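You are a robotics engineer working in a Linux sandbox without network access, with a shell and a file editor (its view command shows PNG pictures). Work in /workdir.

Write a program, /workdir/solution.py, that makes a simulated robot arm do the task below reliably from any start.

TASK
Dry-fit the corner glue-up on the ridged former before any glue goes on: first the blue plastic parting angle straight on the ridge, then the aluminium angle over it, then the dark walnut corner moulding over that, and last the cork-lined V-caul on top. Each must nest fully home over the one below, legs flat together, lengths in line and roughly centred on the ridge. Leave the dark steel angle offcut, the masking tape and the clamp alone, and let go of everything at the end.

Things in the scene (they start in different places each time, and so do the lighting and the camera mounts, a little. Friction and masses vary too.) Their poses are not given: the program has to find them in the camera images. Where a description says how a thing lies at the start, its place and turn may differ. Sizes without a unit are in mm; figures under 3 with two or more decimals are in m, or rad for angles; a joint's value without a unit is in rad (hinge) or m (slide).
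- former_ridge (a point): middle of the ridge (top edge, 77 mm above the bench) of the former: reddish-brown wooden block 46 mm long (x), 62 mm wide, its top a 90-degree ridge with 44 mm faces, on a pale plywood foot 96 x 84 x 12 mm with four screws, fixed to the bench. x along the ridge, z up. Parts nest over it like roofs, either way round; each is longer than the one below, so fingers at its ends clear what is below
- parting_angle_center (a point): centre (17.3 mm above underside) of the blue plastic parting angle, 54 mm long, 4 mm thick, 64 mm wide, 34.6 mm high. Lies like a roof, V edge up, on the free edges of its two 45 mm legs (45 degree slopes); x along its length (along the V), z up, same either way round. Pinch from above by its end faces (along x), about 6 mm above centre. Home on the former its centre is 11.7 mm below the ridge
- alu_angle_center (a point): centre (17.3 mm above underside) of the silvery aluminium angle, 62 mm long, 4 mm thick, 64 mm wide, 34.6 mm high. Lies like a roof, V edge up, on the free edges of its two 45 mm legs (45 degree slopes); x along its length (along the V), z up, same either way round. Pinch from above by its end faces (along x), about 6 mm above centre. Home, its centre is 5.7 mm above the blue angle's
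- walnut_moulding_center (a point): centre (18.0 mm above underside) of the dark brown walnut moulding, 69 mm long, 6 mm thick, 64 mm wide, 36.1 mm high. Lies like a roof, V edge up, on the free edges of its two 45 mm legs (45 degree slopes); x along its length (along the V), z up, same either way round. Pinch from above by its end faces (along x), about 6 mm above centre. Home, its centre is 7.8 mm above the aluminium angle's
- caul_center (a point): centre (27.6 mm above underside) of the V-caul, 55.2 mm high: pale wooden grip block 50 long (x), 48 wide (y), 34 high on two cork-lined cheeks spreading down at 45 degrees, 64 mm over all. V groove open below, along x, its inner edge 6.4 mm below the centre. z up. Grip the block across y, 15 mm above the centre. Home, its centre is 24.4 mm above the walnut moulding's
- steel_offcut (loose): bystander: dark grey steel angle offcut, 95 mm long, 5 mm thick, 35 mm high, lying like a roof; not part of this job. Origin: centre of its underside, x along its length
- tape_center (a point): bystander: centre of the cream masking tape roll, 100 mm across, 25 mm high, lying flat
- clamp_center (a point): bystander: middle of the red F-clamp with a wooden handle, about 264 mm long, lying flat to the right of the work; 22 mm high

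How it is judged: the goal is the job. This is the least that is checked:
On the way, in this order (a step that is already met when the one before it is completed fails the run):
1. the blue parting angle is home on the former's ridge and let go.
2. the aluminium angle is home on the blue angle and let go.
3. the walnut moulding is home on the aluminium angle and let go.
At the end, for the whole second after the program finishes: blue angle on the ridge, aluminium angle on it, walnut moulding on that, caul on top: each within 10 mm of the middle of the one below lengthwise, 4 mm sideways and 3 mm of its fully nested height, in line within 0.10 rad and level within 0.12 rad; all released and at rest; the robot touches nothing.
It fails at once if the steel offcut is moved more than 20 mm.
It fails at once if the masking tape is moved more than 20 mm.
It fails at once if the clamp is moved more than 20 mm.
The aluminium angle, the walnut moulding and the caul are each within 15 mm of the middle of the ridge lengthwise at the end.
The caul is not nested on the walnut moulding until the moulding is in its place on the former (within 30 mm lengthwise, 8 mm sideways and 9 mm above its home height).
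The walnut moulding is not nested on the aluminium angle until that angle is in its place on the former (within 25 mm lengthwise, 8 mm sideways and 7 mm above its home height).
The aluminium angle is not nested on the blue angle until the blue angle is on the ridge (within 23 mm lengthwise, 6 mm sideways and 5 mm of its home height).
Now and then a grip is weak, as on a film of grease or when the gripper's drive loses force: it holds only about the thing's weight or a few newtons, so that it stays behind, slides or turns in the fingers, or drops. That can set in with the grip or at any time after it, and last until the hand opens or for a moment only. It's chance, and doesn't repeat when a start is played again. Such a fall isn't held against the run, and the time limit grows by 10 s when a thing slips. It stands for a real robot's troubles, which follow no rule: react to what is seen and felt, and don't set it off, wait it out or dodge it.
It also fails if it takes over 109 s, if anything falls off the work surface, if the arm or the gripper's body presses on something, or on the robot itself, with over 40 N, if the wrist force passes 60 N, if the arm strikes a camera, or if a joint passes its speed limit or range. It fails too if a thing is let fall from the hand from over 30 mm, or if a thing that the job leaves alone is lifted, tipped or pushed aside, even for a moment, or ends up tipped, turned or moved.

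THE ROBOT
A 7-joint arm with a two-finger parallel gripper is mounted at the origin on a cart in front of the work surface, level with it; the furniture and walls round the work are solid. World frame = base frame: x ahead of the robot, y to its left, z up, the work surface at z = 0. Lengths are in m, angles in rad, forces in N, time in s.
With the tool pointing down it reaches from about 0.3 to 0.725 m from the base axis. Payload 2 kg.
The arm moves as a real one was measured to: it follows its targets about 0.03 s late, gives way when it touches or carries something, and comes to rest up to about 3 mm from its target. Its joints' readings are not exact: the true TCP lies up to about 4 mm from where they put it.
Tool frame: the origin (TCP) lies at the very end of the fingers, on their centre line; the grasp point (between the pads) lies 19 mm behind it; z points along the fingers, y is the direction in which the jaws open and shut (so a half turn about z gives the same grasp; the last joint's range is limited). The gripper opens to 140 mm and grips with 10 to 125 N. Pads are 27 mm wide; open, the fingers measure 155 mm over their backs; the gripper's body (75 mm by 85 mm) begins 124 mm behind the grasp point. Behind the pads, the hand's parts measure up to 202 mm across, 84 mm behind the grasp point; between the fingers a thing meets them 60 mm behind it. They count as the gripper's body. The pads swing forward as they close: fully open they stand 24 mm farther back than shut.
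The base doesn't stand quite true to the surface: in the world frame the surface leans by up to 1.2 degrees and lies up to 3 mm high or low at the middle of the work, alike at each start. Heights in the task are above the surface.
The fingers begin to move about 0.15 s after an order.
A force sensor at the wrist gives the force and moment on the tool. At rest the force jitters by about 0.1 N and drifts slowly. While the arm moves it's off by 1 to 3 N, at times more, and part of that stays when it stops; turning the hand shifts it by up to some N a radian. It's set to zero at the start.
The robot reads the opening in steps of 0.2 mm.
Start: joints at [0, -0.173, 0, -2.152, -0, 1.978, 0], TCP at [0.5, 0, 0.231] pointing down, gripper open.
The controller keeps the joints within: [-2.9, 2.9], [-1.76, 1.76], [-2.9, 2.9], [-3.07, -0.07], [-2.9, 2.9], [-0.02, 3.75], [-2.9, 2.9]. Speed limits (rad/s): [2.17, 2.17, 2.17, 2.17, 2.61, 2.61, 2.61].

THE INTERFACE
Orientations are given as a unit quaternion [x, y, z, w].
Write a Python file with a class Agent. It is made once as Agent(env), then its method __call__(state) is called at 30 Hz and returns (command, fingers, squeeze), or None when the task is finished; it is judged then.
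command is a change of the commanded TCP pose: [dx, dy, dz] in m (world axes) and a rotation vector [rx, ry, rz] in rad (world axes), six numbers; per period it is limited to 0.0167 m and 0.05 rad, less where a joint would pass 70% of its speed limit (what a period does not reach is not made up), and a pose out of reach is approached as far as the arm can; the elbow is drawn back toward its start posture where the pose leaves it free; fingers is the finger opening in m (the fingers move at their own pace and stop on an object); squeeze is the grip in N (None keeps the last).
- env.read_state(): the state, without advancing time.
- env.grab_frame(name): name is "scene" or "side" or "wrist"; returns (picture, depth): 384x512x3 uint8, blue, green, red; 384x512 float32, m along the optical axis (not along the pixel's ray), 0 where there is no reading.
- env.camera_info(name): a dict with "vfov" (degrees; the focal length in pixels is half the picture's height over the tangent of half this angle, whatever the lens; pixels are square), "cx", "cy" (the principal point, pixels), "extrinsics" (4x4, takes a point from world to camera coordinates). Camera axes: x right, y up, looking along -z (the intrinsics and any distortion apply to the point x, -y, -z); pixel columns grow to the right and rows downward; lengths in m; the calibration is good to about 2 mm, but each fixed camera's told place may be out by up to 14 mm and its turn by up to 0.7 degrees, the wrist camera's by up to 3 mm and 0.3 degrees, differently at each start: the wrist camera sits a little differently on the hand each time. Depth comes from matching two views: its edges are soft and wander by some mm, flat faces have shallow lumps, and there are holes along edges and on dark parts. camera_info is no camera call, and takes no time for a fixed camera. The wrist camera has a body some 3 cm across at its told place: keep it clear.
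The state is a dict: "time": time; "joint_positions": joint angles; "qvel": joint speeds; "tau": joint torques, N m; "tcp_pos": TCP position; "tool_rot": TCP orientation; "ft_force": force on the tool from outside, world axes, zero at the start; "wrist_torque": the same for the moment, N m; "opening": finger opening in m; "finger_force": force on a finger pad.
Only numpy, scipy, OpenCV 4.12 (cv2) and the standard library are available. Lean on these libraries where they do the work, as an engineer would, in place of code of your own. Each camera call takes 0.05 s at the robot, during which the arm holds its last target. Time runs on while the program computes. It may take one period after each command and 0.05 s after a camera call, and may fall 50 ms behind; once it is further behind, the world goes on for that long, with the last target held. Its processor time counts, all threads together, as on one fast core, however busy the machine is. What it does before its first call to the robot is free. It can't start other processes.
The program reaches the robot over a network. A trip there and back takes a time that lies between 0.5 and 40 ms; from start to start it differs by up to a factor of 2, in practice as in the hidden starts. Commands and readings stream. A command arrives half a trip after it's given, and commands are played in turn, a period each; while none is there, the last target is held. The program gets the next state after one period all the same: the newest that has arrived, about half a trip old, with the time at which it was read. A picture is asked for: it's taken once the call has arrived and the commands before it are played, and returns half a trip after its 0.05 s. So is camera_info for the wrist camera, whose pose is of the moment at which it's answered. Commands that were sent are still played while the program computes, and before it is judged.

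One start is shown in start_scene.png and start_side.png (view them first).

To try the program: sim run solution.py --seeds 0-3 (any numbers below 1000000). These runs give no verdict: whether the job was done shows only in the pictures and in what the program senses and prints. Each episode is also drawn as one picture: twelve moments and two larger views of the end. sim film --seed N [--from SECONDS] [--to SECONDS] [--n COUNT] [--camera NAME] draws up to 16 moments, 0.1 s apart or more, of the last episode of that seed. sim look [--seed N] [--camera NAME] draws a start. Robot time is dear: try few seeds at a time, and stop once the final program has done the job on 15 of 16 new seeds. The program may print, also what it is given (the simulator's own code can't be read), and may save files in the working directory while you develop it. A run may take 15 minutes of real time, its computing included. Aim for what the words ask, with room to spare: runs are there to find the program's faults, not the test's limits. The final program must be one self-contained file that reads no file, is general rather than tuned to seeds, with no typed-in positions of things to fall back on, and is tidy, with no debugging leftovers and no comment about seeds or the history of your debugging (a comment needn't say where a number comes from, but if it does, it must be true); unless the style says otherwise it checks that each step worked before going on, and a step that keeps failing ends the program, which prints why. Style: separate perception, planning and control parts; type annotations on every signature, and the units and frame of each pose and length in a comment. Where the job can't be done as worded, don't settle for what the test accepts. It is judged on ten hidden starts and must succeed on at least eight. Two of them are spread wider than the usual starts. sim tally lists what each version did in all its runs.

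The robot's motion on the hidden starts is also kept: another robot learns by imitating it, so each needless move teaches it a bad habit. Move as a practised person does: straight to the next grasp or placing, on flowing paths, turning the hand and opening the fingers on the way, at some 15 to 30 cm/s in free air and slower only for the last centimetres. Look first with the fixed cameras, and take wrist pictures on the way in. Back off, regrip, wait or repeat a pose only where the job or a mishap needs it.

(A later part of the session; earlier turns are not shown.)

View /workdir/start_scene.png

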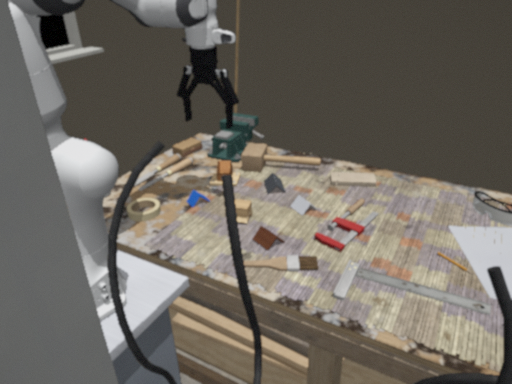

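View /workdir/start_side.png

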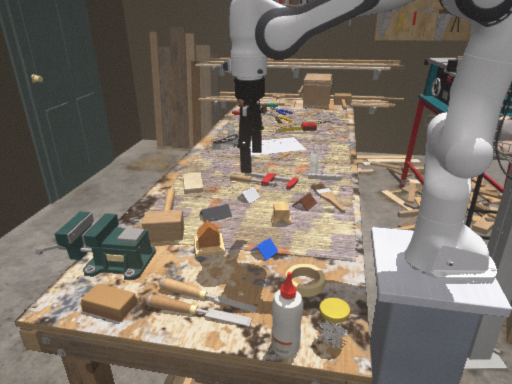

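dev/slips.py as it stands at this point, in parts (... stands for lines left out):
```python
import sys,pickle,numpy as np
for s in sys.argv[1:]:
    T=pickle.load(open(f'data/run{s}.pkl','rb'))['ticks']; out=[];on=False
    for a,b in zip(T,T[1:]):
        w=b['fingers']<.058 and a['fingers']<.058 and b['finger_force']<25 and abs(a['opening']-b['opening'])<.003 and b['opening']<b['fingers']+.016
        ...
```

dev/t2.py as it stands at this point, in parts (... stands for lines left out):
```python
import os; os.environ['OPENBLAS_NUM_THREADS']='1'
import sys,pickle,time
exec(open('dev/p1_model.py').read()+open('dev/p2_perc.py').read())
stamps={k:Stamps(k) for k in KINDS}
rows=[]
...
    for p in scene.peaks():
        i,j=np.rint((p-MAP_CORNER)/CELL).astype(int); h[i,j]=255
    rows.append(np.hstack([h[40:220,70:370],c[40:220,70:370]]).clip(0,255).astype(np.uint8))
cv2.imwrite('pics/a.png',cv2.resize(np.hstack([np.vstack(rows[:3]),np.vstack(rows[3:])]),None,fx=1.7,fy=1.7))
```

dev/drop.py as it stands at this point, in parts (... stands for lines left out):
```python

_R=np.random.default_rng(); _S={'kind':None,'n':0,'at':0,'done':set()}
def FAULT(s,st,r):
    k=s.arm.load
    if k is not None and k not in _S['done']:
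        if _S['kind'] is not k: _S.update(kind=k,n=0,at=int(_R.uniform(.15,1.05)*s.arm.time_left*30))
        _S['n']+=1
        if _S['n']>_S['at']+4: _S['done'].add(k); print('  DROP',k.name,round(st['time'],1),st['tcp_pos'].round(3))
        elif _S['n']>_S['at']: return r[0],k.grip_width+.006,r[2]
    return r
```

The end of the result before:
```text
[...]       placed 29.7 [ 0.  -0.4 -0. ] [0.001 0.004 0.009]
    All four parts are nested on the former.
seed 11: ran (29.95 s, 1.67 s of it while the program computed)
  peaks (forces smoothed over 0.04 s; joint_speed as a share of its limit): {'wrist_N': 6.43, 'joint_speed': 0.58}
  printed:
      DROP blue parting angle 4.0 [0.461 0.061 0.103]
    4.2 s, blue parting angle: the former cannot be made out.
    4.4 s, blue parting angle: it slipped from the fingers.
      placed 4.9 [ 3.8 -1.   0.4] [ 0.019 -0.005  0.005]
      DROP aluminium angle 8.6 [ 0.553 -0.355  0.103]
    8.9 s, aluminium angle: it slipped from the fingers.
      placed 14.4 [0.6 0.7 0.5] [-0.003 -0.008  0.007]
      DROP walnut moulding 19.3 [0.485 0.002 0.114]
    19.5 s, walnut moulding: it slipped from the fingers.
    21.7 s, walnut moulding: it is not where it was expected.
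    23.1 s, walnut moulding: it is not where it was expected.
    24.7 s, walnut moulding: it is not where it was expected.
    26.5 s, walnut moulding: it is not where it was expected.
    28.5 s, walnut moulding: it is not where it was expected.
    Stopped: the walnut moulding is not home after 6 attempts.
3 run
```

```bash
cd /workdir; cat > dev/raw.py <<'E'
import sys,pickle,cv2,numpy as np
ims=[]
for a in sys.argv[1:]:
    s,t0,t1=a.split(':')
    L=pickle.load(open(f'data/run{s}.pkl','rb'))
    for i,p in enumerate(L['pics']):
        if p['n']=='wrist' and float(t0)<=p['st1']['time']<=float(t1):
            im=p['im'].copy(); cv2.putText(im,f"{s}/{i} {p['st1']['time']:.1f}",(5,25),0,.8,(0,255,255),2); ims.append(im)
while len(ims)%4: ims.append(ims[0]*0)
cv2.imwrite('pics/a.png',np.vstack([np.hstack(ims[i:i+4]) for i in range(0,len(ims),4)]))
E
python3 dev/raw.py 9:19.5:24 11:19:23.5 11:4:5 10:26:27
```

View /workdir/pics/a.png

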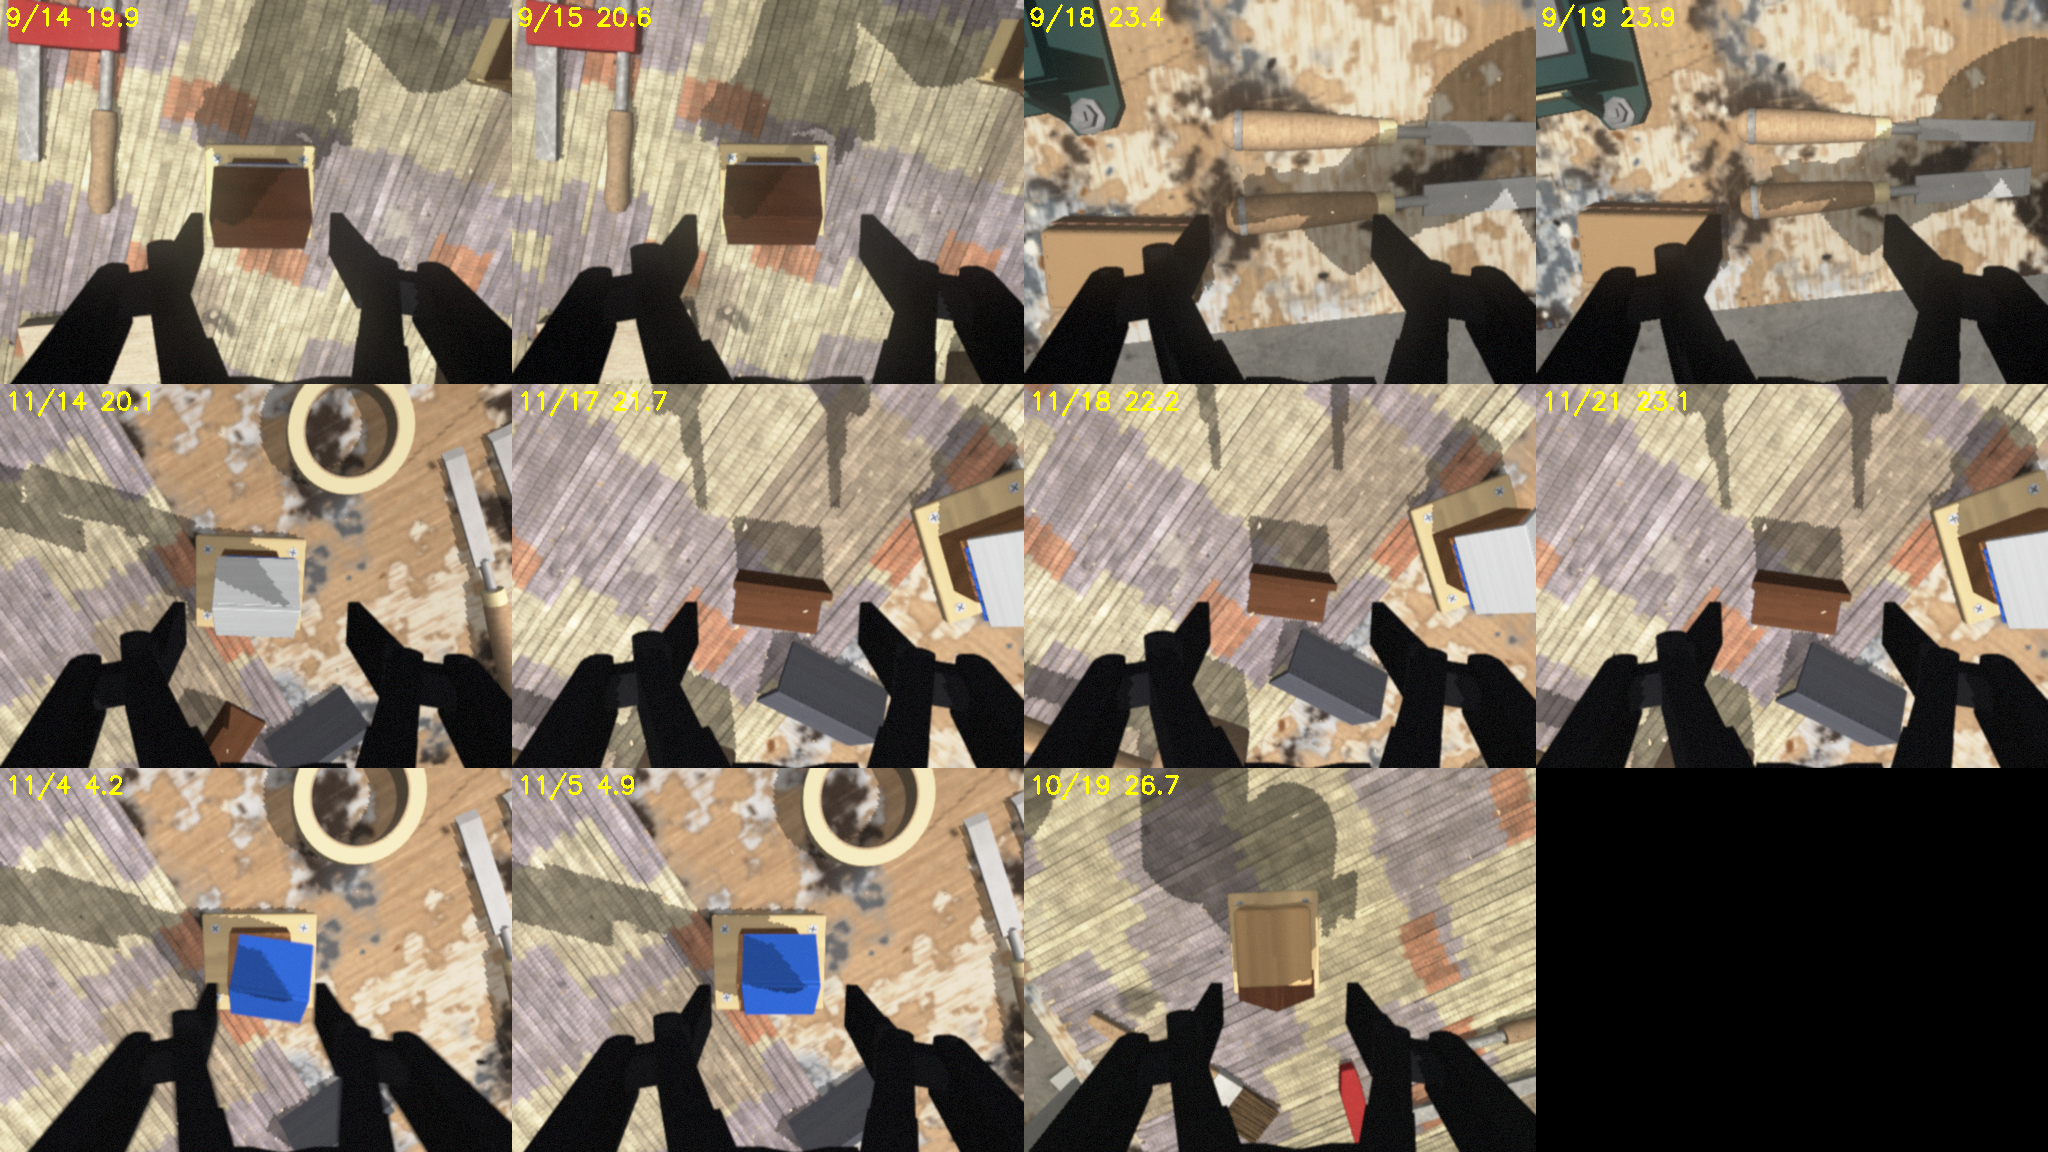

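```bash
cd /workdir; python3 dev/show.py 9 12 13 14 15 | cut -c1-130 | awk '!/walnut/ || n++<22'
```

```text
12 [15.058, 15.058, 15.108] [0. 0. 0.] [ 0.1 -0.2 -0.9]
     aluminium angle [1.   0.99 1.  ] [ 0.6271 -0.2633  0.0811] [-0.002  0.014] 1.847 [ 0.01 -0.01]
13 [17.008, 17.017, 17.067] [-0.   0.1 -0. ] [-0.2  0.3 -0.1]
     walnut moulding [1. 1. 1.] [0.4741 0.0662 0.0224] [-0.049  0.088] 2.083 [ 0.32 -0.24]
14 [19.867, 19.875, 19.925] [0.1 0.  0.1] [0.3 0.1 0.3]
     walnut moulding [0.98 0.   0.93] [ 0.6192 -0.2638  0.1398] [ 0.077 -0.14 ] -1.392 [ 0.2  -0.18]
     walnut moulding [0.99 0.   0.94] [ 0.6183 -0.262   0.1299] [-0.122 -0.211] -1.402 [ 0.21 -0.2 ]
     walnut moulding [1.   0.98 1.  ] [ 0.629  -0.2639  0.0881] [-0.018  0.056] -1.306 [ 0.3  -0.26]
     stack [0.84 0.83 0.78] [ 0.6282 -0.267   0.0854] [-0.012  0.014] 1.838 [ 0.22 -0.25]
     stack [0.82 0.85 0.77] [ 0.6265 -0.2612  0.0855] [-0.016  0.013] 1.835 [ 0.24 -0.25]
     stack [0.82 0.85 0.76] [ 0.6265 -0.2612  0.0855] [-0.016  0.013] 1.835 [ 0.24 -0.25]
     stack [0.84 0.83 0.79] [ 0.6282 -0.267   0.0854] [-0.012  0.014] 1.838 [ 0.22 -0.25]
     stack [0.84 0.83 0.77] [ 0.6282 -0.267   0.0854] [-0.012  0.014] 1.839 [ 0.22 -0.25]
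     stack [0.84 0.83 0.78] [ 0.6282 -0.267   0.0854] [-0.012  0.014] 1.838 [ 0.22 -0.25]
     stack [0.82 0.85 0.77] [ 0.6265 -0.2612  0.0854] [-0.016  0.013] 1.835 [ 0.24 -0.25]
     stack [0.85 0.74 0.71] [ 0.6249 -0.2551  0.0853] [-0.014  0.013] 1.831 [ 0.22 -0.21]
     stack [0.55 0.35 0.56] [ 0.6129 -0.2617  0.0723] [-0.012  0.005] 1.814 [ 0.14 -0.17]
     stack [0.58 0.41 0.57] [ 0.6157 -0.2711  0.0731] [-0.011  0.005] 1.808 [ 0.13 -0.2 ]
     stack [0.85 0.72 0.75] [ 0.6301 -0.2737  0.0853] [-0.013  0.012] 1.848 [ 0.18 -0.24]
     stack [0.37 0.43 0.54] [ 0.6423 -0.265   0.0709] [-0.013  0.008] 1.834 [ 0.19 -0.21]
     stack [0.37 0.47 0.58] [ 0.6363 -0.2543  0.0739] [-0.012  0.008] 1.895 [ 0.23 -0.19]
15 [20.642, 20.65, 20.7] [-0.1 -0.   0. ] [-0.2 -0.2  0. ]
     walnut moulding [0.99 1.   1.  ] [ 0.6282 -0.2653  0.0865] [-0.01   0.024] 1.84 [ 0.31 -0.25]
     walnut moulding [0. 0. 0.] [0.4472 0.0393 0.0222] [-0.013  0.008] -0.0 [0. 0.]
     walnut moulding [0. 0. 0.] [0.4741 0.0662 0.0224] [-0.049  0.088] 2.083 [0. 0.]
```

```bash
cd /workdir; python3 - <<'E'
m=open('dev/p1_model.py').read()
a=m.index('@dataclass(frozen=True, eq=False)\nclass Kind')
m=m[:a]+'''@dataclass(frozen=True, eq=False)
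class Kind:
    """What is known of a thing before it is seen."""
    name: str
    shape: Shape
    underside: float                # m, own z of the bench when it stands upright there
    tint: tuple[float, float]       # log(red / green) and log(blue / green) of its colour
    shade: float                    # log of its brightness relative to the bench's

    def has_tint(self, tints: Array) -> Array:
        """Which of the tints (..., 2) could be this thing's."""
        return np.linalg.norm(tints - self.tint, axis=-1) < 0.12 + 0.55 * np.linalg.norm(self.tint)


@dataclass(frozen=True, eq=False)
class Part(Kind):
    """A thing that is to be stacked."""
    widths: tuple[float, float]     # m, between the pads when they close along its x, and along its y
    jaw_axis: int                   # which of those two it is stacked by
    tip_height: float               # m, own z of the TCP in that grip
    hubs: tuple[float, float]       # m, own z of the TCP in each of the two grips when it has fallen over
    tumbles: tuple[Array, ...]      # rotations from upright to the other ways in which it can lie

    @property
    def width(self) -> float:
        """Distance (m) between the pads when it is gripped for stacking."""
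        return self.widths[self.jaw_axis]


def angle_part(name: str, length: float, thickness: float, tint: tuple[float, float], shade: float) -> Part:
    """An angle section with 45 mm legs, of a length and thickness (m)."""
    underside = (thickness - 0.045) / np.sqrt(2)
    return Part(name, v_section(length, thickness, 0.045 - thickness), underside, tint, shade,
                (length, 0.064), 0, underside + 0.008, (-0.006, underside), (turn(x=0.75 * np.pi), turn(y=np.pi / 2)))


# Only the top of the former's foot is modelled, as its upper edges are the ones that show.  The
# block floats a hair above it, so that the line where the two meet counts as an outline.
FORMER = Kind("former", Shape.union([
    Shape.prism([(-0.0311, -0.0648), (0.0311, -0.0648), (0.0311, -0.0311), (0, 0), (-0.0311, -0.0311)], 0.046),
    box(0.096, 0.084, -0.0655, -0.065)]), -0.077, (0.33, -0.39), -0.45)
STEEL = Kind("steel offcut", v_section(0.095, 0.005, 0.040), -0.0283, (-0.01, 0.03), -0.65)
BLUE = angle_part("blue parting angle", 0.054, 0.004, (-0.55, 0.54), -0.5)
ALU = angle_part("aluminium angle", 0.062, 0.004, (0.0, -0.01), 0.1)
WALNUT = angle_part("walnut moulding", 0.069, 0.006, (0.36, -0.30), -0.8)
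CAUL = Part("V-caul", Shape.union([box(0.050, 0.048, 0.0, 0.034), v_section(0.050, 0.015, 0.030)]), -0.0212,
            (0.16, -0.29), 0.0, (0.050, 0.048), 1, 0.004, (0.012, 0.014),
            (turn(x=1.75), turn(y=np.pi / 2), turn(x=np.pi)))
STACK_ORDER = (BLUE, ALU, WALNUT, CAUL)
KINDS = (FORMER, STEEL, *STACK_ORDER)

'''
m=m.replace('''def wrap(''','''def lean_of(pose: Array) -> float:
    """Angle (rad) between a pose's z axis and that of the frame it is given in."""
    return float(np.arccos(np.clip(pose[2, 2], -1, 1)))


def wrap(''').replace("from dataclasses import dataclass, field","from dataclasses import dataclass").replace("from scipy import ndimage\n","")
open('dev/p1_model.py','w').write(m)

p=open('dev/p2_perc.py').read()
p=p.replace('''    def cloud(self, stride: int)''','''    def points_at(self, rows: Array, columns: Array) -> Array:
        """World points (m) seen at pixels."""
        rays = np.stack([(columns - self.centre[0]) / self.focal, (rows - self.centre[1]) / self.focal,
                         np.ones(rows.shape)], -1)
        return apply(self.pose, rays * self.depth[rows, columns, None])

    def cloud(self, stride: int)''').replace('''        rays = np.c_[(np.c_[columns, rows] - self.centre) / self.focal, np.ones(len(rows))]
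        return apply(self.pose, rays * self.depth[rows, columns, None]), self.colour[rows, columns]''','''        return self.points_at(rows, columns), self.colour[rows, columns]''')
p=p.replace('''class View:''','''def tints_of(colours: Array) -> Array:
    """Log(red / green) and log(blue / green) of (..., 3) blue, green, red colours."""
    logs = np.log(colours.astype(np.float32) + 8)
    return logs[..., [2, 0]] - logs[..., 1:2]


class View:''')
p=p.replace('''        blue, green, red = np.log(colours[keep].astype(np.float32) + 8).T
        shade = (blue + green + red) / 3
        values = (None, heights[keep], red - green, blue - green, shade - np.median(shade[::7]))''','''        shade = np.log(colours[keep].astype(np.float32) + 8).mean(1)
        values = (None, heights[keep], *tints_of(colours[keep]).T, shade - np.median(shade[::7]))''')
p=p.replace('''    def peaks(self)''','''    def without(self, known: Array) -> HeightMap:
        """The map with no trust in the raised cells that the known heights (m, per cell) explain."""
        known = cv2.dilate(known, np.ones((5, 5), np.uint8))
        return HeightMap(self.weight * ((known < LOW_RELIEF) | (self.layers[..., 0] > known + LOW_RELIEF)), self.layers)

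    def peaks(self)''').replace("(smooth > 0.008)","(smooth > LOW_RELIEF)")
p=p.replace('''STAMP_RADIUS =''','''MAP_XY = MAP_CORNER + CELL * np.indices(MAP_SIZE).transpose(1, 2, 0)    # m, world x and y of each cell
LOW_RELIEF = 0.007                      # m, below which a rise is taken for the bench or for noise
STAMP_RADIUS =''')
p=p.replace("MAP_CORNER + CELL * np.argwhere(crest)","MAP_XY[crest]")
a=p.index('    def looks_like'); b=p.index('    def merit')
p=p[:a]+p[b:]
p=p.replace('''        blue, green, red = np.log(self.tones[rows, columns].sum(0) / max(len(rows), 1) + 8)
''','''        tint = tints_of(self.tones[rows, columns].sum(0) / max(len(rows), 1))
''').replace("np.array([red - green, blue - green]))","tint)")
p=p.replace('''            to_eye = eye - shape.faces[:, :3]
            faces = shape.faces[(to_eye * shape.faces[:, 3:]).sum(1) > 0.3 * np.linalg.norm(to_eye, axis=1)]
            faces = shape.in_sight(eye, faces)
            to_eye = eye - shape.edges[:, :3]
            edges = shape.edges[(to_eye * shape.edges[:, 3:6]).sum(1) * (to_eye * shape.edges[:, 6:9]).sum(1) < 0]
            edges = shape.in_sight(eye, edges)
''','''            faces, edges = shape.faces_seen(eye), shape.outline_seen(eye)
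''')
p=p.replace('''        return max(fits, key=Fit.merit)
''','''        return max(fits, key=Fit.merit)

    def search(self, part: Part, bench: Bench, near: Array) -> list[Fit]:
        """Fits of a part that lies near world xy `near` (m), for each way in which it may have fallen."""
        view, border = self.view, 40
        heights = bench.height(view.points_at(*np.indices(view.depth.shape)))
        heights = np.pad(np.where(part.has_tint(tints_of(self.tones)), heights, 1.0), border, constant_values=1.0)
        slides = 3 * (np.indices((23, 23)).reshape(2, -1).T - 11)       # pixels
        fits = []
        for attitude in (np.eye(4), *part.tumbles):
            extent = apply(attitude, part.shape.edges[:, :3])
            rest = shift(*-(extent.min(0) + extent.max(0))[:2] / 2, -extent[:, 2].min()) @ attitude
            ranked = []
            for yaw in np.arange(0.0, 2 * np.pi, np.pi / 12):
                pose = bench.frame(near, yaw) @ rest
                eye = apply(np.linalg.inv(pose), view.pose[:3, 3])
                faces = part.shape.faces_seen(eye)[::2]
                faces = faces[view.contains(view.project(apply(pose, faces[:, :3]))[0], 0)]
                points, squareness = apply(pose, faces[:, :3]), faces[:, 3:] @ eye / np.linalg.norm(eye)
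                pixels = np.rint(view.project(points)[0]).astype(int) + slides[:, None] + border
                gaps = (heights[pixels[..., 1], pixels[..., 0]] - bench.height(points)) * squareness
                scores = np.exp(-(gaps / 0.004) ** 2) @ squareness
                move = view.pose[:2, :2] @ slides[scores.argmax()] * np.linalg.norm(eye) / view.focal
                ranked.append((scores.max(), shift(*move) @ pose))
            for _, pose in sorted(ranked, key=lambda pair: -pair[0])[:4]:
                fits.append(self.refine(part.shape, self.refine(part.shape, pose, 0.2).pose, 0.2))
        return fits
''')
p=p[:p.index('class Scene:')]+'''class Scene:
    """What is known of the bench and of the things on it."""

    def __init__(self) -> None:
        self.stamps = {kind: Stamps(kind) for kind in KINDS}
        self.bench = Bench(np.zeros(3))
        self.clutter = np.zeros(MAP_SIZE, np.float32)   # m, per cell, height of what is not tracked
        self.poses: dict[Kind, Array] = {}              # world poses of the former and the loose things
        self.measured: set[Kind] = set()                # those that the wrist camera has confirmed
        self.nested: dict[Part, float] = {}             # the parts that are home: m along the ridge
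        self.stack = FORMER.shape                       # the former with those parts, in its frame

    def home(self) -> Array:
        """World pose in which the next part is home: on the top ridge, centred on the top part."""
        return self.poses[FORMER] @ shift([0.0, *self.nested.values()][-1], 0.0, self.stack.top)

    def on_stack(self, pose: Array) -> bool:
        """Whether a part in this world pose rests on the top ridge, however askew."""
        offset = apply(np.linalg.inv(self.home()), pose[:3, 3])
        return bool(np.hypot(*offset[:2]) < 0.04 and -0.0035 < offset[2] < 0.04)

    def _rebuild_stack(self) -> None:
        self.stack = FORMER.shape
        for part, along in self.nested.items():
            self.stack = Shape.union([self.stack, part.shape.moved(shift(along, 0.0, self.stack.top))])

    def add_to_stack(self, part: Part) -> None:
        """Record that the part is home."""
        self.nested[part] = (np.linalg.inv(self.poses[FORMER]) @ self.poses.pop(part))[0, 3]
        self._rebuild_stack()

    def take_from_stack(self) -> Part:
        """Count the top part as loose again, where it was last seen."""
        part, along = self.nested.popitem()
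        self._rebuild_stack()
        self.poses[part] = self.poses[FORMER] @ shift(along, 0.0, self.stack.top)
        return part

    def relief(self, leave_out: Sequence[Kind]) -> Array:
        """Height (m) per map cell of the tracked things, other than those left out."""
        relief = np.zeros(MAP_SIZE, np.float32)
        for kind, pose in self.poses.items():
            if kind not in leave_out:
                near = np.abs(MAP_XY - pose[:2, 3]).max(-1) < 0.07
                skies, to_own = np.c_[MAP_XY[near], np.ones(near.sum())], np.linalg.inv(pose)
                drop = (self.stack if kind is FORMER else kind.shape).hit(apply(to_own, skies), -to_own[:3, 2])
                relief[near] = np.maximum(relief[near], self.bench.height(skies) - drop)
        return relief

    def _accept(self, kind: Kind, fit: Fit) -> bool:
        if fit.sound:
            self.poses[kind] = fit.pose
            self.measured.add(kind)
        return fit.sound

    def _map(self, wrist: View, fixed: Sequence[View], ceiling: float) -> HeightMap:
        merged = HeightMap.of(*wrist.cloud(2), self.bench, ceiling, 0.5)
        for view, trust in zip(fixed, (0.1, 0.5)):
            points, colours = view.cloud(1)
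            other = HeightMap.of(points, colours, Bench.fit(points, 0.004), ceiling, 1.0)
            merged = merged.merged(other.aligned_to(merged), trust)
        return merged

    def _assign(self, kinds: Sequence[Kind], heights: HeightMap, wrist: View, fixed: Sequence[View],
                near: Optional[Array]) -> None:
        """Share the map's raised spots out among the things, favouring those close to world xy `near` (m)."""
        spots = heights.peaks()
        if len(spots) < len(kinds):
            raise GiveUp("too few things stand out from the bench")
        table = [[self.stamps[kind].match(heights, self.bench, spot, 5) for spot in spots] for kind in kinds]
        costs = np.array([[match.cost for match in row] for row in table])
        if near is not None:
            costs += np.linalg.norm(spots - near, axis=1) / 0.2
        outlines, fitter = [Outlines(view) for view in fixed], Fitter(wrist)
        for row, column in zip(*linear_sum_assignment(costs)):
            kind, rough = kinds[row], table[row][column].pose
            scores = sum(outline.scores(kind.shape, rough) for outline in outlines)
            self.poses[kind] = rough @ turn(z=STAMP_YAWS[scores.argmax()])
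            fit = fitter.best(kind.shape, [self.poses[kind], rough], 0.005 if kind is FORMER else 0.1)
            if fit.close and fit.seen > 0.5:
                self._accept(kind, fit)

    def survey(self, wrist: View, fixed: Sequence[View], ceiling: float) -> None:
        """Find all things not yet confirmed; the hand is higher than `ceiling` (m above the bench)."""
        first = not self.poses
        if first:
            self.bench = Bench.fit(wrist.cloud(2)[0], 0.0012)
        kinds = [kind for kind in KINDS if kind not in self.measured]
        heights = self._map(wrist, fixed, ceiling)
        self._assign(kinds, heights.without(self.relief(kinds)), wrist, fixed, None)
        if first:
            self.clutter = heights.layers[..., 0] * (heights.weight > 0.3)
        for pose in self.poses.values():
            self.clutter[np.hypot(*(MAP_XY - pose[:2, 3]).transpose(2, 0, 1)) < 0.07] = 0.0

    def find_fallen(self, part: Part, wrist: View, fixed: Sequence[View], ceiling: float, near: Array) -> None:
        """Find a part that fell near world xy `near` (m) by what has changed on the bench."""
        heights = self._map(wrist, fixed, ceiling).without(np.maximum(self.relief([part]), self.clutter))
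        self._assign([part], heights, wrist, fixed, near)

    def measure_loose(self, part: Part, view: View, ceiling: float, thorough: bool) -> bool:
        """Measure a part on the bench in a wrist picture; the fingers are higher than `ceiling` (m above it)."""
        fitter, heights, expected = Fitter(view), self._map(view, (), ceiling), self.poses[part]
        match = self.stamps[part].match(heights, self.bench, expected[:2, 3], 9)
        if part is ALU:     # the steel offcut looks much the same, but is longer
            rival = self.stamps[STEEL].match(heights, self.bench, match.pose[:2, 3], 7)
            if fitter.refine(STEEL.shape, rival.pose, 0.2).close:
                self.measured.discard(STEEL)
                return False
        fits = [fitter.best(part.shape, [match.pose, expected], 0.2)]
        if part is CAUL:    # its block is nearly square
            fits.append(fitter.refine(part.shape, fits[0].pose @ turn(z=np.pi / 2), 0.2))
        if not any(fit.close and fit.seen > 0.6 for fit in fits):
            if not thorough:
                return False
            fits += fitter.search(part, self.bench, (expected[:2, 3] + match.pose[:2, 3]) / 2)
        fits = [fit for fit in fits if part.has_tint(fit.tint) and fit.seen > 0.3]
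        return bool(fits) and self._accept(part, max(fits, key=Fit.merit))

    def measure_held(self, part: Part, fitter: Fitter, expected: Array) -> Optional[Array]:
        """World pose of a held part, which may have slid or swung from its expected world pose."""
        swing = np.eye(3)[part.jaw_axis]
        guesses = [expected @ shift(z=-slid) @ turn(*swung * swing)
                   for swung in (0.0, 0.35, -0.35, 0.7, -0.7) for slid in (0.0, 0.009, 0.018)]
        fit = fitter.best(part.shape, guesses, 0.3)
        return fit.pose if fit.sound and np.linalg.norm((fit.pose - expected)[:3, 3]) < 0.03 else None

    def _measure_former(self, fitter: Fitter, shape: Shape) -> bool:
        known = self.poses[FORMER]
        level = make_pose(self.bench.frame(known[:2, 3], heading(known))[:3, :3], known[:3, 3])
        ring = [(r * np.cos(a), r * np.sin(a)) for r in (0.006, 0.013) for a in np.arange(6) * np.pi / 3]
        fit = fitter.best(shape, [level, *(level @ shift(*offset) for offset in ring)], 0.005)
        return abs(fit.pose[2, 3] - known[2, 3]) < 0.007 and self._accept(FORMER, fit)

    def measure_stack(self, fitter: Fitter) -> bool:
        """Measure the former, and how far along it the top part lies, in a wrist picture."""
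        if not self._measure_former(fitter, self.stack):
            return False
        if self.nested:
            top = list(self.nested)[-1]
            expected = self.home() @ shift(z=-top.shape.top)
            fit = fitter.refine(top.shape, expected, 0.005)
            slid = (np.linalg.inv(expected) @ fit.pose)[0, 3]
            if fit.close and abs(slid) > 0.0015:
                self.nested[top] += slid
                self._rebuild_stack()
        return True

    def measure_on_stack(self, part: Part, view: View) -> bool:
        """Measure a part that may lie on the stack, and the former under it, in one wrist picture."""
        fitter, home = Fitter(view), self.home()
        guesses = [home @ shift(x) @ turn(x=roll) for roll in (0.0, 0.35, -0.35) for x in (0.0, 0.01, -0.01, 0.02, -0.02)]
        fit = fitter.best(part.shape, guesses, 0.2)
        if not (self.on_stack(fit.pose) and part.has_tint(fit.tint) and self._accept(part, fit)):
            return False
        cover = part.shape.moved(np.linalg.inv(self.poses[FORMER]) @ fit.pose)
        self._measure_former(fitter, Shape(self.stack.solids + cover.solids, FORMER.shape.faces, FORMER.shape.edges))
        return True
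'''
open('dev/p2_perc.py','w').write(p)
m=open('dev/p1_model.py').read()
m=m.replace('''    @property
    def top(''','''    def faces_seen(self, eye: Array) -> Array:
        """The face samples that show from the eye (m, own frame), less those seen edge-on."""
        to_eye = eye - self.faces[:, :3]
        return self.in_sight(eye, self.faces[(to_eye * self.faces[:, 3:]).sum(1) > 0.2 * np.linalg.norm(to_eye, axis=1)])

    def outline_seen(self, eye: Array) -> Array:
        """The edge samples that form the outline from the eye (m, own frame)."""
        to_eye = eye - self.edges[:, :3]
        one, other = (to_eye * self.edges[:, 3:6]).sum(1), (to_eye * self.edges[:, 6:9]).sum(1)
        return self.in_sight(eye, self.edges[one * other < 0])

    @property
    def top(''')
open('dev/p1_model.py','w').write(m)

p=open('dev/p3_plan.py').read()
a=p.index('def grip_pose'); b=p.index('def ways_round')
p=p[:a]+'''def grip_pose(part: Part) -> Array:
    """Pose of the tool in the frame of the part that it grips for stacking."""
    return shift(z=part.tip_height) @ turn(z=(1 - part.jaw_axis) * np.pi / 2) @ POINT_DOWN


'''+p[b:]
a=p.index('def plan_grip'); b=p.index('@dataclass\nclass Stroke')
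p=p[:a]+'''def plan_look(scene: Scene, part: Part, yaw: float, headroom: float) -> Array:
    """Waypoint `headroom` (m) above a part, with the least turning from `yaw` (rad) to there and on to home."""
    def turning(way: Array) -> float:
        return abs(way[5] - yaw) + abs(nearest_way(scene.home() @ grip_pose(part), way[5])[5] - way[5])

    pose = scene.poses[part]
    if lean_of(pose) > FALLEN_LEAN:
        pose = scene.bench.frame(pose[:2, 3], yaw - heading(grip_pose(part))) @ shift(z=-part.underside)
    look = min(ways_round(pose @ grip_pose(part)), key=turning)
    look[2] = max(pose[2, 3] + part.shape.top + headroom, floor_height(scene, look[None, :2], part)[0] + CLEARANCE)
    return look


def crowding(tool: Array, width: float, gap: float, points: Array) -> int:
    """How many world points (m) are in the way of fingers `gap` (m) clear of a part of a width (m)."""
    local = apply(np.linalg.inv(tool), points)
    beyond, height = np.abs(local[:, 1]) - width / 2, -local[:, 2]
    finger_back = gap + 0.011 + 0.35 * np.maximum(height - 0.01, 0)
    count = (np.abs(local[:, 0]) < PAD_WIDTH / 2 + 0.003) & (height > -0.001) & (beyond > 0.005) & (beyond < finger_back)
    return max(int(count.sum()) - 4, 0)


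def plan_grip(scene: Scene, part: Part, points: Array) -> tuple[Array, float]:
    """The tool's pose in an upright part's frame, and the opening (m), that keep the fingers off the world points."""
    pose = scene.poses[part]
    if scene.on_stack(pose):    # an angle is drawn to the middle, where the fingers clear what is below
        along = apply(np.linalg.inv(pose), scene.home()[:3, 3])[0] if part.jaw_axis == 0 else 0.0
        return shift(along) @ grip_pose(part), min(part.width + 2 * (abs(along) + FINGER_GAP), 0.14)
    points = points[np.linalg.norm(points[:, :2] - pose[:2, 3], axis=1) < 0.11]
    best = (np.inf, grip_pose(part), FINGER_GAP)
    for aside, lift, gap in product((0.0, 0.008, -0.008), (0.0, 0.005, 0.01), (FINGER_GAP, 0.009, 0.006)):
        grip = grip_pose(part) @ shift(x=aside, z=-lift)
        best = min(best, (crowding(pose @ grip, part.width, gap, points), grip, gap), key=lambda option: option[0])
        if best[0] == 0:
            break
    return best[1], part.width + 2 * best[2]


def room_around(scene: Scene, part: Part, height: float) -> Array:
    """Per map cell, the distance (m) to the nearest other thing that is higher than `height` (m)."""
    relief = np.maximum(scene.relief([part]), cv2.medianBlur(scene.clutter, 3))
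    return CELL * cv2.distanceTransform((relief < height).astype(np.uint8), cv2.DIST_L2, 3)


def plan_set_down(scene: Scene, part: Part, start: Array) -> Array:
    """Waypoint on the bench at a free spot near a waypoint, where the hand can lean to either side."""
    reach = np.linalg.norm(MAP_XY, axis=-1)
    merit = (np.minimum(room_around(scene, part, 0.012), 0.075) + 0.6 * np.minimum(room_around(scene, part, 0.06), 0.17)
             - 0.08 * np.linalg.norm(MAP_XY - start[:2], axis=-1))
    merit[(reach < 0.42) | (reach > 0.6) | (MAP_XY[..., 0] < 0.36)] = -np.inf
    spot = MAP_XY[np.unravel_index(merit.argmax(), MAP_SIZE)]
    return nearest_way(scene.bench.frame(spot, np.arctan2(spot[1], spot[0]) + np.pi / 2) @ POINT_DOWN, start[5])


@dataclass
class Righting:
    """How to turn a fallen part towards upright: grip it leaning one way, set it down leaning the other."""
    pick: Array         # waypoint
    put: Array          # waypoint
    width: float        # m, between the pads
    gap: float          # m, between each pad and the part before the grip


def plan_righting(scene: Scene, part: Part, points: Array, yaw: float) -> Righting:
    """A quarter turn about the jaws, or a plain move to a free spot if there is no room for the hand to lean."""
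    pose = scene.poses[part]
    axis = 0 if abs(pose[2, 0]) < 0.7 else 1
    jaw, width = pose[:3, axis], part.widths[axis]
    down = (jaw * jaw[2] - [0, 0, 1]) / np.sqrt(1 - jaw[2] ** 2)
    straight = make_pose(np.c_[np.cross(jaw, down), jaw, down], apply(pose, np.array([0, 0, part.hubs[axis]])))
    straight = tool_pose(nearest_way(straight, yaw))
    up = straight[:3, :3].T @ pose[:3, 2]
    roll = float(np.clip(np.arctan2(up[0], -up[2]), -np.pi / 2, np.pi / 2))

    def on_bench(tool: Array, outline: Array) -> float:
        """The rise (m) at which the pads, or the outline (m, tool frame), just touch the bench."""
        pads = np.array([[x, y, 0.0] for x in (-PAD_WIDTH / 2, PAD_WIDTH / 2) for y in (-width / 2, width / 2)])
        return -scene.bench.height(apply(tool, np.vstack([pads, outline]))).min()

    def lifted(tool: Array) -> Array:
        return shift(z=max(on_bench(tool, np.zeros((0, 3))) + 0.003, 0.0)) @ tool

    pick = lifted(straight @ turn(y=-0.45 * roll))
    spine = apply(pick, np.outer([0.12, 0.18, 0.24, 0.4], [0, 0, -1]))[:, :2]    # under the hand, and the wrist
    cells = np.clip(np.rint((spine[:3] - MAP_CORNER) / CELL).astype(int), 0, np.array(MAP_SIZE) - 1)
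    if (not 0.36 < np.linalg.norm(spine[3]) < 0.68 or room_around(scene, part, 0.06)[tuple(cells.T)].min() < 0.08
            or crowding(pick, width, 0.009, points) > 10):
        pick, roll = lifted(straight), 0.0
    gap = min((FINGER_GAP, 0.009, 0.006), key=lambda gap: crowding(pick, width, gap, points))
    start = waypoint_of(pick, yaw)
    spot = plan_set_down(scene, part, start)
    put = tool_pose(spot) @ turn(y=0.55 * roll)
    rise = on_bench(put, apply(np.linalg.inv(pick) @ pose, part.shape.edges[:, :3]))
    return Righting(start, raised(waypoint_of(put, spot[5]), rise), width, gap)


'''+p[b:]
p=p.replace('''POINT_DOWN = turn''','''CLEARANCE = 0.014                           # m, aimed for above the lowest safe height
PAD_WIDTH = 0.027                           # m
FALLEN_LEAN = 0.7                           # rad, beyond which a part has to be righted first
POINT_DOWN = turn''').replace("max(initial=0.0) + 0.014","max(initial=0.0) + CLEARANCE")
p=p.replace("max(np.linalg.norm(change[3:]), 0.8","max(np.linalg.norm(change[3:] * [1.8, 1.8, 1.0]), 0.8")
p=p.replace("np.arccos(min(relative[2, 2], 1.0))","lean_of(relative)").replace("relative[0, 3], 0.005)","relative[0, 3], 0.004)")
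open('dev/p3_plan.py','w').write(p)
m=open('dev/p1_model.py').read().replace("from typing","from itertools import product\nfrom typing");open('dev/p1_model.py','w').write(m)

p=open('dev/p4_ctl.py').read()
p=p.replace("self.load: Optional[Kind] = None","self.load: Optional[float] = None               # m, width of the part that is held").replace("self.load.grip_width","self.load")
p=p.replace("def grip(self, kind: Kind)","def grip(self, width: float)").replace("Close on a part while the strokes run out, and check its width.","Close on a part of a width (m) while the strokes run out, and check that it is there.").replace("self.load = kind","self.load = width")
p=p.replace("[0.012, 0.25]","[0.025, 0.25]")
a=p.index('class Job:'); b=p.index('class Agent:')
p=p[:a].replace('kind.grip_width','width').replace('Lower the load onto the stack, which is expected at a waypoint, until it bears.','Lower the load until it bears, which is expected at a waypoint.')+'''class Job:
    """The order of work: fetch each part, nest it, check it, and mend what goes wrong."""

    def __init__(self, env: Any, scene: Scene, arm: Arm) -> None:
        self.env, self.scene, self.arm = env, scene, arm
        self.mount = np.eye(4)      # pose of the tool in the wrist camera's frame
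        self.lift = 0.0             # m, by which the held part was gripped higher than usual
        self.mishaps = {part: 0 for part in STACK_ORDER}

    def run(self) -> Steps:
        """Do the whole job."""
        view = self._picture("wrist")
        self.mount = np.linalg.inv(view.pose) @ self.arm.tool
        self.scene.survey(view, self._fixed_pictures(), self._ceiling())
        while len(self.scene.nested) < len(STACK_ORDER):
            part = STACK_ORDER[len(self.scene.nested)]
            try:
                yield from self._stack(part)
            except Mishap as mishap:
                print(f"{self.arm.state['time']:.1f} s, {part.name}: {mishap}.")
                self.mishaps[part] += 1
                if self.mishaps[part] == MAX_ATTEMPTS:
                    raise GiveUp(f"the {part.name} is not home after {MAX_ATTEMPTS} attempts") from mishap
        yield from self.arm.play([Stroke.of(raised(np.zeros(6), 0.06))], guarded=False)
        print("All four parts are nested on the former.")

    def _picture(self, camera: str) -> View:
        info = self.env.camera_info(camera)     # asked first, as the picture shows the start of its call
        return View(*self.env.grab_frame(camera), info)

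    def _fixed_pictures(self) -> list[View]:
        return [self._picture("side"), self._picture("scene")]

    def _ceiling(self) -> float:
        """Height (m above the bench) below which nothing of the hand or its load is seen."""
        return min(float(self.scene.bench.height(self.arm.tool[:3, 3])) - (0.03 if self.arm.load else 0.008), 0.11)

    def _is_home(self, part: Part) -> bool:
        return misplacement(self.scene.poses[part], self.scene.home()) is None

    def _stack(self, part: Part) -> Steps:
        """One attempt at bringing a part home, from wherever it and the hand are."""
        view = None
        if self.arm.load is None and self.mishaps[part]:
            view = yield from self._find_again(part)
            if part is not STACK_ORDER[len(self.scene.nested)]:
                raise Mishap("the part below it has been knocked out of place")
        if self.arm.load is None and not self._is_home(part):
            yield from self._fetch(part, view)
        if self.arm.load is not None:
            yield from self._nest(part)
        self.scene.add_to_stack(part)

    def _look_at(self, part: Part, headroom: float) -> Steps:
        """Go to `headroom` (m) above a part and measure it; returns the picture."""
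        arm, scene = self.arm, self.scene
        strokes = plan_travel(scene, arm.target, plan_look(scene, part, arm.target[5], headroom), None, 0.0)
        yield from arm.play(strokes, until=max(stroke.end for stroke in strokes) / 2)
        arm.fingers = part.width + 2 * FINGER_GAP
        yield from arm.play()
        view = self._picture("wrist")
        if not (scene.on_stack(scene.poses[part]) and scene.measure_on_stack(part, view)
                or scene.measure_loose(part, view, self._ceiling(), thorough=True)):
            raise Mishap("it is not where it was expected")
        return view

    def _obstacles(self, view: View) -> Array:
        """World points (m) in a wrist picture, less those of the hand."""
        points = view.cloud(2)[0]
        return points[points[:, 2] < self.arm.target[2] - 0.008]

    def _fetch(self, part: Part, view: Optional[View]) -> Steps:
        """Grip a part, measuring it on the way in unless a picture from close above it has just done so."""
        arm, scene = self.arm, self.scene
        if view is None or np.linalg.norm(scene.poses[part][:2, 3] - arm.target[:2]) > 0.04:
            view = yield from self._look_at(part, 0.07 if self.mishaps[part] else 0.04)
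        for _ in range(MAX_RIGHTINGS):
            if lean_of(scene.poses[part]) > FALLEN_LEAN:
                yield from self._right(part, view)
                view = yield from self._look_at(part, 0.07)
        if lean_of(scene.poses[part]) > FALLEN_LEAN:
            raise GiveUp(f"the {part.name} cannot be set upright")
        grip, opening = plan_grip(scene, part, self._obstacles(view))
        self.lift = grip[2, 3] - part.tip_height
        yield from arm.open(opening, 0.015)
        free = arm.target[2] - max(scene.poses[part][2, 3] + part.shape.top + 0.005,
                                   floor_height(scene, arm.target[None, :2], part)[0] if self.mishaps[part] else 0.0)
        goal = nearest_way(scene.poses[part] @ grip, arm.target[5])
        yield from arm.play(plan_descent(arm.target, goal, free), until=FINGER_DELAY)
        yield from arm.grip(part.width)

    def _nest(self, part: Part) -> Steps:
        """Carry the held part to the stack, line it up by sight, press it home, let go and check."""
        arm, scene = self.arm, self.scene
        grip = shift(z=self.lift) @ grip_pose(part)
        hang = grip[2, 3] - part.underside
        above = nearest_way(scene.home() @ grip, arm.target[5])
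        above[2] = scene.home()[2, 3] + hang + 0.022
        yield from arm.play(plan_travel(scene, arm.target, above, part, hang))
        view = self._picture("wrist")
        fitter, tool = Fitter(view), view.pose @ self.mount
        held = scene.measure_held(part, fitter, tool @ np.linalg.inv(grip))
        if held is None:
            yield from self._put_aside(part)
            raise Mishap("it cannot be made out in the fingers")
        if not scene.measure_stack(fitter):
            yield from self._find_former()
            raise Mishap("the former cannot be made out under it")
        goals = [waypoint_of(scene.home() @ turn(z=yaw) @ np.linalg.inv(held) @ tool, above[5]) for yaw in (0.0, np.pi)]
        goal = min(goals, key=lambda way: abs(way[5] - above[5]))
        yield from arm.seat(goal)
        if arm.tool[2, 3] > goal[2] + 0.003:    # it bears early: it has slid in the fingers, or is caught
            self._check_home(part)
        yield from arm.open(part.width + 2 * FINGER_GAP, 0.008)
        self._check_home(part)

    def _check_home(self, part: Part) -> None:
        if not self.scene.measure_on_stack(part, self._picture("wrist")):
            raise Mishap("it is not on the stack")
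        fault = misplacement(self.scene.poses[part], self.scene.home())
        if fault:
            raise Mishap(f"it is {fault}")

    def _find_again(self, part: Part) -> Steps:
        """Rise with open fingers and look for a part; returns the wrist picture if that has measured it."""
        arm, scene = self.arm, self.scene
        arm.fingers = max(arm.fingers, part.width + 2 * FINGER_GAP)
        yield from arm.play(guarded=False)
        yield from arm.open(arm.fingers, 0.01)
        lost_at = arm.target[:2]
        height = max(floor_height(scene, lost_at[None], None)[0] + CLEARANCE, 0.06 + 0.025 * self.mishaps[part])
        if height > arm.target[2] + 0.005:
            rise = np.array([0, 0, height - arm.target[2], -arm.target[3], -arm.target[4], 0])
            yield from arm.play([Stroke.of(rise)], guarded=False)
        view = self._picture("wrist")
        by_stack = np.linalg.norm(scene.home()[:2, 3] - lost_at) < 0.08
        if by_stack and scene.measure_on_stack(part, view) or scene.measure_loose(part, view, self._ceiling(), thorough=False):
            return view
        if part in scene.measured:
            scene.find_fallen(part, view, self._fixed_pictures(), self._ceiling(), lost_at)
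        else:
            scene.survey(view, self._fixed_pictures(), self._ceiling())
        if by_stack and scene.nested:
            yield from self._check_top_part(view)
        return None

    def _check_top_part(self, view: View) -> Steps:
        """See whether the top part is still home; if not, it counts as loose again."""
        top = self.scene.take_from_stack()
        if not (self.scene.measure_on_stack(top, view) and self._is_home(top)):
            self.mishaps[top] += 1
            yield from self._look_at(top, 0.04)
        if self._is_home(top):
            self.scene.add_to_stack(top)

    def _find_former(self) -> Steps:
        """Move the load out of the wrist camera's way and look for the former."""
        aside = np.r_[0.085 * self.arm.tool[:2, 0], 0.03, 0, 0, 0]
        yield from self.arm.play([Stroke.of(aside)])
        view = self._picture("wrist")
        if not self.scene.measure_stack(Fitter(view)) and not self.scene.nested:
            self.scene.measured.discard(FORMER)
            self.scene.survey(view, self._fixed_pictures(), self._ceiling())

    def _set_down(self, part: Part, goal: Array, width: float) -> Steps:
        """Set the load of a width (m) on the bench at a waypoint, let go and rise clear."""
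        arm, scene = self.arm, self.scene
        yield from arm.play(plan_travel(scene, arm.target, raised(goal, 0.05), part, 0.04))
        yield from arm.seat(goal)
        yield from arm.open(width + 2 * FINGER_GAP, 0.008)
        scene.poses[part] = scene.bench.frame(goal[:2], goal[5] - heading(grip_pose(part))) @ shift(z=-part.underside)
        yield from arm.play([Stroke.of(raised(np.zeros(6), 0.06))], guarded=False)

    def _put_aside(self, part: Part) -> Steps:
        """Set the part down to be gripped afresh, unless the fingers show that it has already gone."""
        for _ in range(8):
            yield from self.arm.step()
        spot = plan_set_down(self.scene, part, self.arm.target)
        yield from self._set_down(part, raised(spot, part.tip_height - part.underside + 0.012), self.arm.load)

    def _right(self, part: Part, view: View) -> Steps:
        """Turn a fallen part towards upright."""
        arm, scene = self.arm, self.scene
        plan = plan_righting(scene, part, self._obstacles(view), arm.target[5])
        print(f"{arm.state['time']:.1f} s, {part.name}: it has fallen over and is being righted.")
        arm.fingers = plan.width + 2 * plan.gap
        yield from arm.play(plan_travel(scene, arm.target, raised(plan.pick, 0.075), None, 0.01))
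        yield from arm.play(plan_descent(arm.target, plan.pick, 0.0), until=FINGER_DELAY)
        yield from arm.grip(plan.width)
        yield from self._set_down(part, plan.put, plan.width)


'''+p[b:]
p=p.replace("MAX_ATTEMPTS = 6","FINGER_DELAY = 0.15                         # s\nMAX_ATTEMPTS, MAX_RIGHTINGS = 6, 4")
open('dev/p4_ctl.py','w').write(p)

d=open('dev/drop.py').read().replace("k=s.arm.load","k=None if s.arm.load is None else STACK_ORDER[len(s.scene.nested)]").replace("k.grip_width","s.arm.load")
open('dev/drop.py','w').write(d)
E
cat dev/p1_model.py dev/p2_perc.py dev/p3_plan.py dev/p4_ctl.py > solution.py
cat > dev/t5.py <<'E'
import os; os.environ['OPENBLAS_NUM_THREADS']='1'
import sys,pickle,time
sys.path.insert(0,'.')
from solution import *
np.set_printoptions(suppress=True,linewidth=200,precision=3)
L=pickle.load(open('data/run11.pkl','rb')); V=[View(p['im'],p['dp'],p['info']) for p in L['pics']]
sc=Scene(); t=time.time(); sc.survey(V[0],V[1:3],.11); print(time.time()-t,{k.name:p[:3,3] for k,p in sc.poses.items()},[k.name for k in sc.measured])
for k in (BLUE,ALU): sc.poses[k]=sc.home(); sc.add_to_stack(k)
t=time.time(); sc.find_fallen(WALNUT,V[14],V[15:17],.11,np.array([.465,.05])); print(time.time()-t,sc.poses[WALNUT][:3,3]); p0=sc.poses[WALNUT]
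for i in (17,18):
    sc.poses[WALNUT]=p0; t=time.time(); print(sc.measure_loose(WALNUT,V[i],.066,True),time.time()-t,sc.poses[WALNUT])
    for f in Fitter(V[i]).search(WALNUT,sc.bench,p0[:2,3]): print(round(lean_of(f.pose),2),f.pose[:3,3],np.array([f.seen,f.faces,f.edges]))
pts=V[17].cloud(2)[0]; t=time.time(); print(plan_righting(sc,WALNUT,pts[pts[:,2]<.066],2.),time.time()-t)
E
python3 dev/t5.py
```

```text
0.33063697814941406 {'former': array([0.46 , 0.068, 0.073]), 'steel offcut': array([0.631, 0.051, 0.022]), 'blue parting angle': array([ 0.495, -0.202,  0.024]), 'aluminium angle': array([ 0.564, -0.405,  0.027]), 'walnut moulding': array([ 0.574, -0.23 ,  0.023]), 'V-caul': array([ 0.438, -0.318,  0.019])} ['walnut moulding', 'former', 'blue parting angle', 'steel offcut']
0.10702395439147949 [ 0.579 -0.039  0.022]
True 0.187225341796875 [[ 0.491 -0.614 -0.618  0.573]
 [-0.871 -0.345 -0.35  -0.037]
 [ 0.001  0.71  -0.704  0.002]
 [ 0.     0.     0.     1.   ]]
0.18 [ 0.572 -0.039  0.01 ] [0.774 0.363 0.596]
0.18 [ 0.572 -0.039  0.01 ] [0.774 0.363 0.596]
0.42 [ 0.596 -0.021  0.004] [0.5   0.556 0.688]
0.42 [ 0.596 -0.021  0.004] [0.5   0.556 0.688]
2.42 [ 0.618 -0.01  -0.   ] [0.973 0.39  0.539]
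2.35 [ 0.573 -0.037  0.002] [0.684 1.    0.978]
2.49 [ 0.628 -0.011 -0.003] [0.945 0.364 0.402]
2.58 [ 0.62  -0.008 -0.005] [0.977 0.552 0.455]
1.32 [ 0.561 -0.015  0.023] [0.    0.    0.789]
1.58 [ 0.573 -0.044  0.03 ] [0.477 0.672 0.707]
1.41 [ 0.553 -0.026  0.027] [0.    0.    0.763]
1.52 [ 0.56  -0.006  0.016] [1.    0.    0.632]
True 0.18940353393554688 [[ 0.481 -0.693 -0.537  0.573]
 [-0.876 -0.359 -0.321 -0.037]
 [ 0.03   0.625 -0.78  -0.001]
 [ 0.     0.     0.     1.   ]]
0.31 [ 0.576 -0.036  0.008] [0.698 0.483 0.821]
0.31 [ 0.576 -0.036  0.008] [0.698 0.483 0.821]
0.37 [ 0.59  -0.023  0.008] [0.58  0.467 0.653]
0.37 [ 0.59  -0.023  0.008] [0.58  0.467 0.653]
2.47 [ 0.573 -0.037 -0.001] [0.625 0.963 0.91 ]
2.54 [ 0.617 -0.01  -0.003] [0.973 0.522 0.5  ]
2.45 [ 0.625 -0.017 -0.001] [0.965 0.421 0.356]
2.57 [ 0.619 -0.008 -0.005] [0.973 0.526 0.523]
1.63 [ 0.565 -0.019  0.003] [0.523 0.284 0.559]
1.57 [ 0.576 -0.044  0.037] [0.9   0.056 0.727]
1.38 [ 0.56  -0.023  0.019] [0.    0.    0.419]
1.35 [ 0.577 -0.055  0.03 ] [0.    0.    0.769]
Righting(pick=array([ 0.576, -0.035,  0.004, -0.026, -0.014,  0.502]), put=array([ 0.588, -0.099,  0.006, -0.01 ,  0.004,  1.404]), width=0.069, gap=0.013) 0.013356447219848633
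```

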